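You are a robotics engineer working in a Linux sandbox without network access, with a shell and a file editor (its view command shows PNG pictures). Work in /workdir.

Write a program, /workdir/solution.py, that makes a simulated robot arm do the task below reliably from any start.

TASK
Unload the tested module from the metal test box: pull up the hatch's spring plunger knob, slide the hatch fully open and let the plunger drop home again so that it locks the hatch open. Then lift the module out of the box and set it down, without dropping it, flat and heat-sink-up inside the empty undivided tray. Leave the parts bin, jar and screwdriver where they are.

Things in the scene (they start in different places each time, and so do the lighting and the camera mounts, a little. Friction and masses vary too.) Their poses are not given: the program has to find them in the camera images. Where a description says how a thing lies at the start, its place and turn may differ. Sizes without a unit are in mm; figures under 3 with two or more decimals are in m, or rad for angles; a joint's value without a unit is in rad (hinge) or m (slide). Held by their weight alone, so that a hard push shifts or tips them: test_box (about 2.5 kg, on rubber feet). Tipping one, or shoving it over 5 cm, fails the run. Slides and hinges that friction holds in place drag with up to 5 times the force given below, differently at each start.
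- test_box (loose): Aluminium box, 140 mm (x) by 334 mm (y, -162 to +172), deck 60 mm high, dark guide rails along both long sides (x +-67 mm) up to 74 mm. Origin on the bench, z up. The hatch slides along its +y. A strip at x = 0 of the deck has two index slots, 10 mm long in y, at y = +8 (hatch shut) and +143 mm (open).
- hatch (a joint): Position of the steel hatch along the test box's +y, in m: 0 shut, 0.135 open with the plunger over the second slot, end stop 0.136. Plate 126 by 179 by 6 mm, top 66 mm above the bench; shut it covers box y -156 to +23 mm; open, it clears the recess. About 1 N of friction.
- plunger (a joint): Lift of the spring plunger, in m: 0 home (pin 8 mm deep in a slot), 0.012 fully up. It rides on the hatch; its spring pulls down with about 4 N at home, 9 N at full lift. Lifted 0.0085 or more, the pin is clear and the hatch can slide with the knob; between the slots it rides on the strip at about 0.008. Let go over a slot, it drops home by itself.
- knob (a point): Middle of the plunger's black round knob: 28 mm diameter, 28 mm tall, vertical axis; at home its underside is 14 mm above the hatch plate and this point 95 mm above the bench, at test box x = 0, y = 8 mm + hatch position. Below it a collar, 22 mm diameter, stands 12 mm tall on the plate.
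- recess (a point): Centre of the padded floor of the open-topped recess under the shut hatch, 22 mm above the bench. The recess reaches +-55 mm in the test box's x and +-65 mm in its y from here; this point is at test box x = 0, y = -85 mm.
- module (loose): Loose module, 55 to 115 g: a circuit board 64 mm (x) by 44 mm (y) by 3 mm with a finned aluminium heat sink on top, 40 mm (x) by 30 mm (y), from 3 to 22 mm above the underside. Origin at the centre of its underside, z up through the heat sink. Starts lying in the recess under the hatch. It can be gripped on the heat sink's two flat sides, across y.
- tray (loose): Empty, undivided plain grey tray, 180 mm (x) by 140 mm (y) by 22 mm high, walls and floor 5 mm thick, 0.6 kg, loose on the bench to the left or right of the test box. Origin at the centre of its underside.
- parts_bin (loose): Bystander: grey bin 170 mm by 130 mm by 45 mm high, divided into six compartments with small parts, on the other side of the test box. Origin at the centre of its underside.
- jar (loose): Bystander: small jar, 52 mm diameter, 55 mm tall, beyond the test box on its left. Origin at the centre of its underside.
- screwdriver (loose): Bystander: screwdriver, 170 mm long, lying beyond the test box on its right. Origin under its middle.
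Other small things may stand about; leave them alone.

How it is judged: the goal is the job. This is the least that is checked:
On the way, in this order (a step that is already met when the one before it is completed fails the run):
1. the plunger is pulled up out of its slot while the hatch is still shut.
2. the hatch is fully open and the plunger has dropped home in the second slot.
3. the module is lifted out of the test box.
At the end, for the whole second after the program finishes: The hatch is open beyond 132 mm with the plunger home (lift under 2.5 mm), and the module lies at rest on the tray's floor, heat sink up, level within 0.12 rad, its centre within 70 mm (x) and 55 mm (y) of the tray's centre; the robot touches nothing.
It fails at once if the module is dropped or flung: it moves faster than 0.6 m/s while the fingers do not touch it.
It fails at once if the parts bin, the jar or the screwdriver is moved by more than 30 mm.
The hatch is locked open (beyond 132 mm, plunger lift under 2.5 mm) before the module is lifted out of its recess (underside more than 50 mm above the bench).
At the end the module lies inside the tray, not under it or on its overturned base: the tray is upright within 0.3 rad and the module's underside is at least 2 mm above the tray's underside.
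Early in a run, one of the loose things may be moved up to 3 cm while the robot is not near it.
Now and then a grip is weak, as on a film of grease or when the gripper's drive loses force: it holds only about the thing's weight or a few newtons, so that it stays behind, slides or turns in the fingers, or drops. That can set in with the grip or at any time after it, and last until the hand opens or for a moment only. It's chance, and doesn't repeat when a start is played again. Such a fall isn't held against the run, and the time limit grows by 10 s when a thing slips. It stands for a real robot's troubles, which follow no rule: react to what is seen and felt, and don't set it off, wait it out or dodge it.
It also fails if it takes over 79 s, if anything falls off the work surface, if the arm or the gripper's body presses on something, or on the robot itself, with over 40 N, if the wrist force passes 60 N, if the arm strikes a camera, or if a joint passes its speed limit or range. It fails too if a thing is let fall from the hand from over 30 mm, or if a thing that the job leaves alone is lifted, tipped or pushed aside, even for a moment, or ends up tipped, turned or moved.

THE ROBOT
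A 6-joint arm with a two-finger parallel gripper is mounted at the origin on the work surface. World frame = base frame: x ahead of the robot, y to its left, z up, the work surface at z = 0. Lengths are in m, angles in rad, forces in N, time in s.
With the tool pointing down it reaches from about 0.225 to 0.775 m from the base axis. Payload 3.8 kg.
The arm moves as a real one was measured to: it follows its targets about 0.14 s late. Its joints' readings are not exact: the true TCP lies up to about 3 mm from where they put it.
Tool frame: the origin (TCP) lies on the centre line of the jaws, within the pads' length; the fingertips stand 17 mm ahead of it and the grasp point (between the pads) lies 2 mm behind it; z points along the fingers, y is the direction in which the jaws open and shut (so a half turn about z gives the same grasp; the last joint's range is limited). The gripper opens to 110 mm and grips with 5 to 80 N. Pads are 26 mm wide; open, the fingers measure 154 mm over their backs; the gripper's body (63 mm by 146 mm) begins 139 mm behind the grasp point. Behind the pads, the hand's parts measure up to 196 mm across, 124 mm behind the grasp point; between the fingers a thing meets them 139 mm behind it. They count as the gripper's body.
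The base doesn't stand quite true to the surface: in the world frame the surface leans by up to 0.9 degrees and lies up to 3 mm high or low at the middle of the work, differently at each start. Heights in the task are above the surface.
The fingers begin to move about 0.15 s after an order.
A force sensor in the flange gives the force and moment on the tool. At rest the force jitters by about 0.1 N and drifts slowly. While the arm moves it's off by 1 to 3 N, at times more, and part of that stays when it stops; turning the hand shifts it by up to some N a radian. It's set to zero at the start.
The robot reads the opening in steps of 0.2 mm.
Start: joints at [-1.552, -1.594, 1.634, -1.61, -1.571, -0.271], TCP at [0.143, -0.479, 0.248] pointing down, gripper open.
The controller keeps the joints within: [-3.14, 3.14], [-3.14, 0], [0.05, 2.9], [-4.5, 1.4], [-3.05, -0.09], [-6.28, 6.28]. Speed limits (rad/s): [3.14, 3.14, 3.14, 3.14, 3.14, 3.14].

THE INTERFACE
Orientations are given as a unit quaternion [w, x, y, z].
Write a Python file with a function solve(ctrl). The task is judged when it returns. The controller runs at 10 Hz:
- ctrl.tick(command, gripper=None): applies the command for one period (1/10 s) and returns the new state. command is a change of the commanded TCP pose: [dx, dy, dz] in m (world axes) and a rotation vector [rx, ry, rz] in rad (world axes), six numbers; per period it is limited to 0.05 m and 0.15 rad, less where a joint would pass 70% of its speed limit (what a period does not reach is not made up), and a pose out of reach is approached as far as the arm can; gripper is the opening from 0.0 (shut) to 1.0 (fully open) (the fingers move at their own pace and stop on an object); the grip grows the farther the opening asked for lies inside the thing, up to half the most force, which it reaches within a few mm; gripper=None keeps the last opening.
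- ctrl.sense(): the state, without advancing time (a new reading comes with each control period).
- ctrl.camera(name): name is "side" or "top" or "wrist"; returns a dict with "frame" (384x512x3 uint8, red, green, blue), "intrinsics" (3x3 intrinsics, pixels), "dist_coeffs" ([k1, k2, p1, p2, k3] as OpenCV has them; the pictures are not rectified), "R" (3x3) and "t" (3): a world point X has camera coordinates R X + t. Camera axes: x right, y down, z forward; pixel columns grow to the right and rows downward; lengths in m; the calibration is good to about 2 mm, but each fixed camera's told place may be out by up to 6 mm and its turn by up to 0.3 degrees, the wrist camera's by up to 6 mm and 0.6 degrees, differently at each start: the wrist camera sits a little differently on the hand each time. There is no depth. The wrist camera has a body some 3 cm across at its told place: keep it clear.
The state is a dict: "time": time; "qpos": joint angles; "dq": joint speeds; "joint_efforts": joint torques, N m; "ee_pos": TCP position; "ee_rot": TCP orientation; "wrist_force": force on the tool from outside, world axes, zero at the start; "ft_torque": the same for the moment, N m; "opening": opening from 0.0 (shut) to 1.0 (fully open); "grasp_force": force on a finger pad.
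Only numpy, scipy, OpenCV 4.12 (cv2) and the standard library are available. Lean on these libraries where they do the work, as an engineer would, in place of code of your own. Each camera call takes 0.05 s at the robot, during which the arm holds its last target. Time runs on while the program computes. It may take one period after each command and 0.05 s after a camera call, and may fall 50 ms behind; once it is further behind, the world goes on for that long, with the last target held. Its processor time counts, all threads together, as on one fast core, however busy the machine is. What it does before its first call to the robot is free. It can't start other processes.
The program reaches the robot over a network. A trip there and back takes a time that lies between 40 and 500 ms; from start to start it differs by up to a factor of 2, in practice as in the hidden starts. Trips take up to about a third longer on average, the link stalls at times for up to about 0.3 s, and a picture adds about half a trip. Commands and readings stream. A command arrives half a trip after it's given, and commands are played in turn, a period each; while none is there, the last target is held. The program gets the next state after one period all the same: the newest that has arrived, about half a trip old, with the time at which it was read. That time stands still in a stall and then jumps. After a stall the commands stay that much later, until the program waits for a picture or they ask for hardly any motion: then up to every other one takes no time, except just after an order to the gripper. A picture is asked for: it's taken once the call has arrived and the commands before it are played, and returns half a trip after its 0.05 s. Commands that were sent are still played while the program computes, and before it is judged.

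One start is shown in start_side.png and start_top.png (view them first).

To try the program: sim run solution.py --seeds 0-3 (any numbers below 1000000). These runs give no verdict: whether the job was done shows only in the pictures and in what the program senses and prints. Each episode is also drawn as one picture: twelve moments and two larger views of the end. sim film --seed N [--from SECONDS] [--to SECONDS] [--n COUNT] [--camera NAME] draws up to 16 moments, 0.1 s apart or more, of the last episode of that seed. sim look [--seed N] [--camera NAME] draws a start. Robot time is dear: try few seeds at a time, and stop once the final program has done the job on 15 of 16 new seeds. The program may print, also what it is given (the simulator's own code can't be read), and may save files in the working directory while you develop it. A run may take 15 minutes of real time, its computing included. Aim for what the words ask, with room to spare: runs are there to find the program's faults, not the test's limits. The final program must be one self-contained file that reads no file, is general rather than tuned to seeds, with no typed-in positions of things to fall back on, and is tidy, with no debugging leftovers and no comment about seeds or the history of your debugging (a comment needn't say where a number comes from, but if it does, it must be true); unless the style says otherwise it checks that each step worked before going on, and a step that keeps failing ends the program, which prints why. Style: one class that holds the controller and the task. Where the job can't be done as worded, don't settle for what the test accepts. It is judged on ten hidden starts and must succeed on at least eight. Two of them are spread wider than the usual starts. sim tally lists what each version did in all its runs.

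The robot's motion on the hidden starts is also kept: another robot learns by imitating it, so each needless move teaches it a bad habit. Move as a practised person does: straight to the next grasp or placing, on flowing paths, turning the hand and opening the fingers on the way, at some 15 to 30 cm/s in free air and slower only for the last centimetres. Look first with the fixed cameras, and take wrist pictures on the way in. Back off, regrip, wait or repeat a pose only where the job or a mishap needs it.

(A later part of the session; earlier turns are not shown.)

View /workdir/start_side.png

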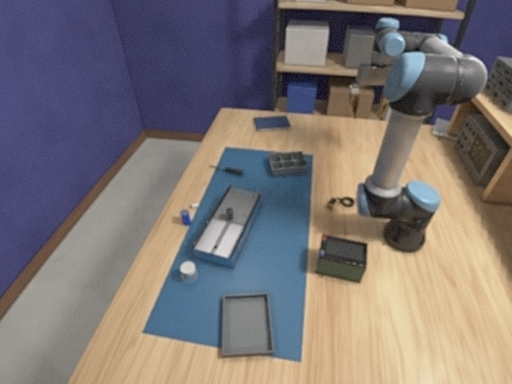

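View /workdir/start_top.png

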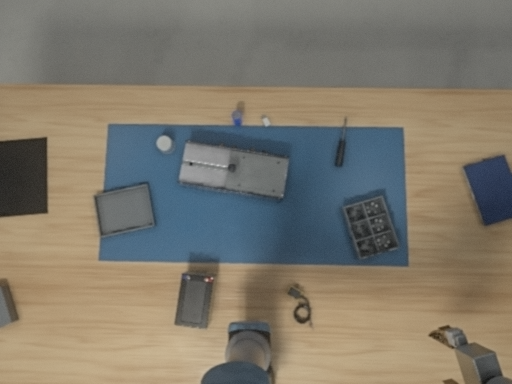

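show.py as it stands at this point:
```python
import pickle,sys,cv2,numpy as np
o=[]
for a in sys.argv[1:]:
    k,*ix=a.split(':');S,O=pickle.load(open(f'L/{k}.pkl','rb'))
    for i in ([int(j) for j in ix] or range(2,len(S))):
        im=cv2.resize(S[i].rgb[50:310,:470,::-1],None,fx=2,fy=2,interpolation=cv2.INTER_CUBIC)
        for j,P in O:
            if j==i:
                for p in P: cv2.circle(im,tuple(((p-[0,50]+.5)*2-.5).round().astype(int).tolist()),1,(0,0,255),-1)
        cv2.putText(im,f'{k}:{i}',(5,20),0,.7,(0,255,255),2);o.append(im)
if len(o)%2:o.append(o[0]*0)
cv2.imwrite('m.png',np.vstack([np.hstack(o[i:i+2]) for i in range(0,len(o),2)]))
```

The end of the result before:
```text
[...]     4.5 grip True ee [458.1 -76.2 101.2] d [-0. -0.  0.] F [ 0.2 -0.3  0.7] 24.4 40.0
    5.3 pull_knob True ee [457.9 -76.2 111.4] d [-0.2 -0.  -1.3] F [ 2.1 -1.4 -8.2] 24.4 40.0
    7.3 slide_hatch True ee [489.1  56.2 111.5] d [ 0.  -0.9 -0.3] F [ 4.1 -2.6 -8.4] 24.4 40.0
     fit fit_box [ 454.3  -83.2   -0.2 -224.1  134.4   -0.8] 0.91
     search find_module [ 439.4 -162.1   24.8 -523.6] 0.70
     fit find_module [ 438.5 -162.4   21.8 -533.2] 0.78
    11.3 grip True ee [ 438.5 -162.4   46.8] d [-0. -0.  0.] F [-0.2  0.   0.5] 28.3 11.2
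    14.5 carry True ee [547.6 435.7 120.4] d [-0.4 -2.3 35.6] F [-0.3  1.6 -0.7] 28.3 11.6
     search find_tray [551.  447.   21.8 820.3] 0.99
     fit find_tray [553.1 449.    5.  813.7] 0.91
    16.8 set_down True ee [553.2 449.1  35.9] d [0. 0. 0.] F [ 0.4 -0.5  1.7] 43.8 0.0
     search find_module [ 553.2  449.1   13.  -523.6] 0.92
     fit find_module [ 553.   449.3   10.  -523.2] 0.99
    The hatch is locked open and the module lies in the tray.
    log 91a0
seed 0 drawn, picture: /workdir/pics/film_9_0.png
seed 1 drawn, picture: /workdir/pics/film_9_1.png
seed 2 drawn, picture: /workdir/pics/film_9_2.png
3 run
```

```bash
cd /workdir; python3 show.py 6b70 6c1f; tail -n +36 L/6b70.txt
```

View /workdir/m.png

View /workdir/pics/film_9_0.png

```text
4.43 pull_knob [ 619.7   40.3  109.3 -267.5] [620.3  40.2 125.9] [-6.5 -3.3 -0.2] 46.0 65.9 0.0
4.53 pull_knob [ 619.7   40.3  107.2 -267.5] [619.8  40.3 117.2] [-6.  -3.4 -0.5] 46.0 52.3 0.0
4.62 grip [ 619.7   40.3  107.2 -267.5] [619.7  40.3 111.6] [-6.2 -4.2 -0.5] 46.0 47.3 0.0
4.73 grip [ 619.7   40.3  107.2 -267.5] [619.7  40.3 108.3] [-6.  -3.9 -0.1] 20.0 46.2 0.0
4.83 grip [ 619.7   40.3  107.2 -267.5] [619.7  40.3 107.4] [-0.1  0.1  0.1] 20.0 46.0 0.0
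4.92 grip [ 619.7   40.3  107.2 -267.5] [619.7  40.3 107.2] [-0.1 -0.  -0.1] 20.0 39.1 0.0
5.03 grip [ 619.7   40.3  107.2 -267.5] [619.7  40.3 107.2] [-0.2  0.1  0.1] 20.0 24.2 39.9
5.12 grip [ 619.7   40.3  107.2 -267.5] [619.7  40.3 107.2] [-0.5  0.   0.2] 20.0 24.2 39.9
5.23 pull_knob [ 619.7   40.3  108.3 -267.5] [619.7  40.3 107.2] [-0.1  0.1  0.5] 20.0 24.2 39.9
5.33 pull_knob [ 619.7   40.3  111.  -267.5] [619.7  40.4 107.2] [ 0.7  0.4 -2.3] 20.0 24.2 39.9
5.43 pull_knob [ 619.7   40.3  114.8 -267.5] [619.6  40.4 107.9] [ 1.9  0.4 -5.2] 20.0 24.2 39.9
5.53 pull_knob [ 619.7   40.3  117.5 -267.5] [619.6  40.4 110.1] [ 2.6  0.1 -6.1] 20.0 24.2 39.9
5.62 pull_knob [ 619.7   40.3  118.7 -267.5] [619.6  40.3 113. ] [ 1.9  0.6 -6.9] 20.0 24.2 39.9
5.72 pull_knob [ 619.7   40.3  118.7 -267.5] [619.6  40.3 115.7] [ 3.4 -0.1 -7.3] 20.0 24.2 39.9
5.83 pull_knob [ 619.7   40.3  118.7 -267.5] [619.6  40.3 117.3] [ 2.8  0.3 -8.4] 20.0 24.2 39.9
5.93 slide_hatch [ 620.3   42.5  118.6 -267.5] [619.6  40.3 117.8] [ 3.3  0.8 -8.8] 20.0 24.2 39.9
6.03 slide_hatch [ 621.1   45.5  118.6 -267.5] [619.6  40.4 118. ] [ 3.4 -1.2 -8.7] 20.0 24.2 39.9
6.13 slide_hatch [ 622.4   49.9  118.6 -267.5] [620.   41.8 117.9] [ 3.  -2.9 -9.1] 20.0 24.2 39.9
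6.22 slide_hatch [ 624.    55.8  118.5 -267.5] [620.7  44.1 117.9] [ 3.6 -3.8 -8.9] 20.0 24.2 39.9
6.33 slide_hatch [ 626.    63.1  118.5 -267.5] [621.9  48.4 117.9] [ 3.5 -3.2 -8.2] 20.0 24.2 39.9
6.43 slide_hatch [ 628.4   71.8  118.4 -267.5] [623.5  53.9 117.9] [ 3.7 -3.5 -8.4] 20.0 24.2 39.9
6.52 slide_hatch [ 631.2   82.   118.3 -267.5] [625.1  59.5 117.9] [ 3.9 -4.2 -8.6] 20.0 24.2 39.9
6.63 slide_hatch [ 634.3   93.5  118.2 -267.5] [627.8  69.  117.8] [ 4.8 -3.4 -8.1] 20.0 24.2 39.9
6.72 slide_hatch [ 637.9  106.5  118.2 -267.5] [630.3  77.8 117.8] [ 6.5 -3.4 -8.1] 20.0 24.2 39.9
6.83 slide_hatch [ 641.4  119.5  118.1 -267.5] [633.8  89.7 117.8] [ 6.9 -4.  -8.3] 20.0 24.2 39.9
6.92 slide_hatch [ 644.6  131.1  118.  -267.5] [637.  101.  117.7] [ 6.9 -3.3 -7.6] 20.0 24.2 39.9
7.03 slide_hatch [ 647.4  141.2  117.9 -267.5] [640.9 114.7 117.7] [ 8.8 -4.3 -8.2] 20.0 24.2 39.9
7.12 slide_hatch [ 649.8  150.   117.8 -267.5] [643.5 124.7 117.6] [ 6.9 -2.5 -7.4] 20.0 24.2 39.9
7.22 slide_hatch [ 651.8  157.3  117.8 -267.5] [646.7 136.3 117.5] [ 7.4 -2.7 -8.2] 20.0 24.2 39.9
7.33 slide_hatch [ 653.4  163.2  117.7 -267.5] [649.2 145.5 117.3] [ 7.6 -3.  -8. ] 20.0 24.2 39.9
7.43 slide_hatch [ 654.6  167.6  117.7 -267.5] [651.4 154.  117.3] [ 7.1 -3.  -8. ] 20.0 24.2 39.9
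7.53 slide_hatch [ 655.4  170.5  117.7 -267.5] [653.1 160.3 117.2] [ 7.3 -2.  -7.7] 20.0 24.2 39.9
7.63 slide_hatch [ 656.   172.7  117.7 -267.5] [654.4 165.2 117.1] [ 6.8 -2.2 -8. ] 20.0 24.2 39.9
7.73 slide_hatch [ 656.   172.7  117.7 -267.5] [655.4 168.6 117.1] [ 6.7 -1.8 -8. ] 20.0 24.2 39.9
7.83 slide_hatch [ 656.   172.7  117.7 -267.5] [656.  170.9 117.1] [ 6.8 -2.1 -7.5] 20.0 24.2 39.9
7.93 slide_hatch [ 656.   172.7  117.7 -267.5] [656.2 171.7 117.1] [ 7.3 -2.  -7.8] 20.0 24.2 39.9
8.03  [ 656.   172.7  117.7 -267.5] [656.3 171.9 117.1] [ 7.1 -2.6 -7.6] 56.0 24.2 39.9
8.12  [ 656.   172.7  117.7 -267.5] [656.3 171.9 117.1] [ 7.  -2.3 -7.6] 56.0 24.2 39.9
8.23  [ 656.   172.7  117.7 -267.5] [656.1 172.3 117.2] [-0.1  0.2  0.6] 56.0 33.4 0.0
8.33  [ 656.   172.7  120.8 -267.5] [656.  172.7 117.6] [ 0.4 -0.5  0.4] 56.0 53.0 0.0
8.43  [ 656.   172.5  129.2 -267.5] [655.9 172.7 117.9] [ 0.2 -0.2  0. ] 56.0 55.5 0.0
8.53  [ 655.   168.9  142.4 -267.5] [655.9 172.6 120.7] [ 0.3  0.8 -1. ] 56.0 56.0 0.0
8.62  [ 651.   154.3  152.9 -267.5] [655.8 172.3 126.3] [ 0.4 -0.6 -1.5] 56.0 56.0 0.0
8.72  [ 644.5  130.8  153.  -267.5] [654.9 168.9 137.8] [1.  2.1 0.5] 56.0 56.0 0.0
8.83  [ 637.6  105.4  151.7 -267.5] [651.8 156.3 148.5] [-0.1  2.   0.7] 56.0 56.0 0.0
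8.93  [ 630.6   79.9  150.3 -267.5] [646.4 136.1 152. ] [-1.6  0.4  0.7] 56.0 56.0 0.0
9.03  [ 623.6   54.5  149.  -267.5] [639.9 112.  151.8] [ 0.6 -0.6  1.8] 56.0 56.0 0.0
9.12  [ 616.9   29.9  147.7 -267.5] [633.6  89.  150.8] [0.4 0.6 1.1] 56.0 56.0 0.0
9.22  [ 611.4    9.9  146.7 -267.5] [626.6  63.7 149.6] [-0.6 -0.3 -0.6] 56.0 56.0 0.0
9.33  [ 607.4   -4.8  145.9 -267.5] [619.4  37.4 148.2] [ 1.   0.2 -0.6] 56.0 56.0 0.0
9.43  [ 604.7  -14.5  145.4 -267.5] [613.6  16.5 147.1] [-0.3 -0.1  0.6] 56.0 56.0 0.0
9.53  [ 603.3  -19.5  145.2 -267.5] [609.4   1.6 146.3] [ 0.3 -0.3 -0.3] 56.0 56.0 0.0
9.98  [ 603.1  -21.1  143.8 -263.2] [603.4 -19.4 145.2] [0.4 0.4 0.2] 55.7 56.0 0.0
10.08  [ 602.6  -25.4  140.4 -251. ] [603.3 -19.7 145. ] [0.4 1.1 0.4] 55.0 56.0 0.0
10.18  [ 601.7  -32.   134.6 -232.1] [603.2 -21.2 143.9] [0.5 1.3 0.1] 53.8 55.9 0.0
10.28  [ 600.8  -38.3  125.7 -208.4] [602.7 -24.7 140.9] [ 0.4  0.5 -0.1] 52.3 55.2 0.0
10.38  [ 600.4  -41.8  115.2 -182.6] [602.  -30.3 135.7] [-0.2  0.7 -0.1] 50.7 54.2 0.0
10.48  [ 600.2  -42.6  104.3 -157.3] [601.3 -36.2 127.7] [0.5 0.5 0.3] 49.1 52.8 0.0
10.59  [ 600.2  -42.6   93.2 -135.2] [600.7 -40.5 117.1] [0.4 0.1 0.6] 47.7 51.2 0.0
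10.69  [ 600.2  -42.6   82.2 -118.8] [600.4 -42.1 106.4] [ 0.8 -0.1  0.7] 46.7 49.7 0.0
10.78  [ 600.2  -42.6   71.1 -109.6] [600.4 -42.5  96.3] [-0.9 -1.   0.3] 46.1 48.3 0.0
10.89  [ 600.2  -42.6   61.8 -108.1] [600.4 -42.6  84.4] [ 0.3 -0.7  0.1] 46.0 47.0 0.0
10.98  [ 600.2  -42.6   55.8 -108.1] [600.3 -42.6  74.5] [ 0.3 -0.7 -0.7] 46.0 46.3 0.0
11.09  [ 600.2  -42.6   53.  -108.1] [600.2 -42.5  64.5] [-0.4 -1.1 -0.8] 46.0 46.0 0.0
11.19 grip [ 600.2  -42.6   53.  -108.1] [600.2 -42.5  58. ] [-1.  -0.2 -1.1] 46.0 46.0 0.0
11.28 grip [ 600.2  -42.6   53.  -108.1] [600.1 -42.5  54.6] [-0.9 -0.8 -1.1] 28.0 46.0 0.0
11.38 grip [ 600.2  -42.6   53.  -108.1] [600.2 -42.5  53.3] [-0.2 -0.2  0.5] 28.0 46.0 0.0
11.48 grip [ 600.2  -42.6   53.  -108.1] [600.2 -42.6  53.1] [0.2 0.3 0. ] 28.0 39.1 0.0
11.59 grip [ 600.2  -42.6   53.  -108.1] [600.2 -42.6  53. ] [0.2 0.1 0.6] 28.0 29.1 4.5
11.68 grip [ 600.2  -42.6   53.  -108.1] [600.2 -42.6  53. ] [0.3 0.1 0.6] 28.0 28.4 10.0
11.79 carry [ 600.2  -42.6   57.2 -108.1] [600.2 -42.6  53. ] [ 0.4 -0.  -0.1] 28.0 28.3 10.6
11.88 carry [ 600.2  -42.6   67.2 -108.1] [600.2 -42.6  53.2] [ 0.2 -0.1 -1.3] 28.0 28.3 10.6
11.99 carry [ 600.2  -42.6   83.  -108.1] [600.  -42.5  56.5] [ 0.9  0.1 -1.8] 28.0 28.3 10.6
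12.08 carry [ 600.2  -42.5  104.6 -108.1] [600.  -42.5  63.6] [ 0.9  0.3 -1.5] 28.0 28.3 10.6
12.18 carry [ 597.2  -34.4  129.6 -108.1] [600.1 -42.5  76.8] [ 0.9  0.3 -2. ] 28.0 28.3 10.6
12.29 carry [ 588.7  -11.4  140.7 -108.1] [600.  -41.8  97.4] [ 1.2 -0.4 -1.8] 28.0 28.3 10.6
12.39 carry [ 579.1   14.6  141.  -108.1] [598.  -35.3 119.5] [ 1.  -1.8 -0.1] 28.0 28.3 10.6
12.47 carry [ 569.5   40.5  141.  -108.1] [593.  -21.4 132.6] [ 1.  -0.9  2.5] 28.0 28.3 10.6
12.59 carry [ 559.9   66.5  141.  -108.1] [583.    5.8 139.5] [0.4 0.5 0. ] 28.0 28.3 10.6
12.69 carry [ 550.2   92.4  141.  -108.1] [573.4  31.3 140.7] [ 0.3 -0.4 -0.4] 28.0 28.3 10.6
12.78 carry [ 540.6  118.4  141.  -108.1] [564.6  55.  140.9] [ 0.2 -0.   0. ] 28.0 28.3 10.6
12.89 carry [ 531.   144.3  141.  -108.1] [554.2  83.1 141. ] [ 0.4 -0.8 -0.7] 28.0 28.3 10.6
12.98 carry [ 521.4  170.3  141.  -108.1] [545.4 106.9 141. ] [ 0.9 -0.8 -0.1] 28.0 28.3 10.6
13.09 carry [ 511.8  196.2  141.  -108.1] [535. 135. 141.] [ 1.1  0.3 -0.9] 28.0 28.3 10.6
13.18 carry [ 502.2  222.2  141.  -108.1] [526.2 158.7 141. ] [0.8 0.2 0.1] 28.0 28.3 10.6
13.28 carry [ 492.6  248.1  141.  -108.1] [517.4 182.5 141. ] [ 0.4 -0.1 -1.6] 28.0 28.3 10.6
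13.39 carry [ 482.9  274.1  141.  -108.1] [506.2 212.7 141. ] [ 1.4 -0.3 -0.3] 28.0 28.3 10.6
13.49 carry [ 473.3  300.   141.  -108.1] [496.6 238.7 141. ] [-0.5  0.3 -0.7] 28.0 28.3 10.6
13.59 carry [ 463.7  326.   141.  -108.1] [487.  264.6 141. ] [ 1.4 -0.2 -1.1] 28.0 28.3 10.6
13.69 carry [ 454.1  351.9  141.  -108.1] [477.4 290.5 141. ] [ 1.3  0.7 -0.1] 28.0 28.3 10.6
13.79 carry [ 445.3  375.8  135.1 -108.1] [467.8 316.4 141. ] [ 0.  -1.5  0.5] 28.0 28.3 10.6
13.89 carry [ 440.9  387.6  118.7 -108.1] [458.3 342.2 140.5] [0.5 0.1 0.1] 28.0 28.3 10.6
13.97 carry [ 440.   389.9  103.8 -108.1] [450.9 362.3 137.1] [-1.3  1.3  3.7] 28.0 28.3 10.6
14.09 carry [ 440.   390.    94.5 -108.1] [443.6 381.2 123.7] [-1.1  1.6  0.8] 28.0 28.3 10.6
14.18 carry [ 440.   390.    91.  -108.1] [441.2 387.  111.8] [-0.   1.3 -0.2] 28.0 28.3 10.6
14.58 set_down [ 439.6  388.2   89.6 -108.1] [439.9 390.   91. ] [ 0.8 -0.5 -0.5] 28.0 28.3 10.6
14.69 set_down [ 438.6  384.    85.4 -108.1] [440.  389.8  90.8] [ 0.6 -0.5 -0.1] 28.0 28.3 10.6
14.79 set_down [ 437.3  378.5   77.6 -108.1] [439.6 388.4  89.6] [ 0.7 -0.3  0.1] 28.0 28.3 10.6
14.88 set_down [ 436.5  374.8   66.7 -108.1] [439.  385.5  86.7] [ 0.8 -0.7 -0.1] 28.0 28.3 10.6
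14.98 set_down [ 436.3  374.    55.4 -108.1] [438.  380.9  80.4] [-0.2 -0.1 -0.1] 28.0 28.3 10.6
15.09 set_down [ 436.3  374.    46.9 -108.1] [437.  376.6  70.2] [-0.3 -0.1  0.7] 28.0 28.3 10.6
15.19 set_down [ 436.3  374.    42.1 -108.1] [436.5 374.7  59.6] [ 1.3 -0.   0.3] 28.0 28.3 10.6
15.29 set_down [ 436.3  374.    40.8 -108.1] [436.3 374.1  50.5] [ 0.8 -0.1 -1. ] 28.0 28.3 10.6
15.38 set_down [ 436.3  374.    40.  -108.1] [436.2 374.   44.8] [ 0.2 -1.2 -1.1] 28.0 28.3 10.6
15.49 set_down [ 436.3  374.    39.3 -108.1] [436.2 373.9  41.7] [ 0.  -0.6 -0.5] 28.0 28.3 10.6
15.58 set_down [ 436.3  374.    38.5 -108.1] [436.2 373.9  40.4] [ 0.7 -0.9 -0.5] 28.0 28.3 10.6
15.69 set_down [ 436.3  374.    37.7 -108.1] [436.2 374.   39.5] [ 1.1 -0.4 -0.6] 28.0 28.3 10.6
15.79 set_down [ 436.3  374.    36.9 -108.1] [436.3 374.   38.9] [-0.1 -1.1  6. ] 28.0 28.3 10.8
15.89 set_down [ 436.3  374.    36.2 -108.1] [436.6 374.1  38.6] [-2.1 -2.4 12.6] 28.0 28.3 11.1
15.99 set_down [ 436.6  374.1   38.6 -108.1] [436.8 374.2  38.2] [-4.  -3.3 19.2] 28.0 28.3 11.3
16.09 set_down [ 436.6  374.1   38.6 -108.1] [436.9 374.3  38.1] [-4.2 -3.5 21. ] 46.0 28.3 11.3
16.19 set_down [ 436.6  374.1   38.6 -108.1] [436.9 374.3  38.7] [-0.8 -1.2  8.4] 46.0 28.3 10.9
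16.28 set_down [ 436.6  374.1   38.6 -108.1] [436.8 374.3  38.9] [0.3 0.1 0.1] 46.0 33.1 0.0
16.39 set_down [ 436.6  374.1   38.6 -108.1] [436.6 374.1  38.6] [ 0.1 -0.3  0.6] 46.0 44.7 0.0
16.49  [ 436.6  374.1   42.5 -108.1] [436.6 374.1  38.6] [ 0.3 -0.4  0.5] 46.0 45.8 0.0
16.59  [ 436.6  374.1   51.2 -108.1] [436.5 374.1  38.6] [ 0.1 -0.4 -0. ] 46.0 46.0 0.0
16.68  [ 436.6  374.1   64.9 -108.1] [436.5 374.1  39.9] [0.2 0.1 0.1] 46.0 46.0 0.0
16.78  [ 436.6  374.1   82.3 -108.1] [436.4 374.1  45.4] [ 0.5 -0.4 -1. ] 46.0 46.0 0.0
16.88  [ 436.6  374.1   95.9 -108.1] [436.5 374.1  55.2] [ 1.9 -0.9 -0. ] 46.0 46.0 0.0
16.99  [ 436.6  374.1  104.6 -108.1] [436.6 374.1  70.7] [ 1.2 -0.9  0.4] 46.0 46.0 0.0
17.09  [ 436.6  374.1  108.6 -108.1] [436.8 374.2  85.8] [ 0.9 -0.5  1.7] 46.0 46.0 0.0
```

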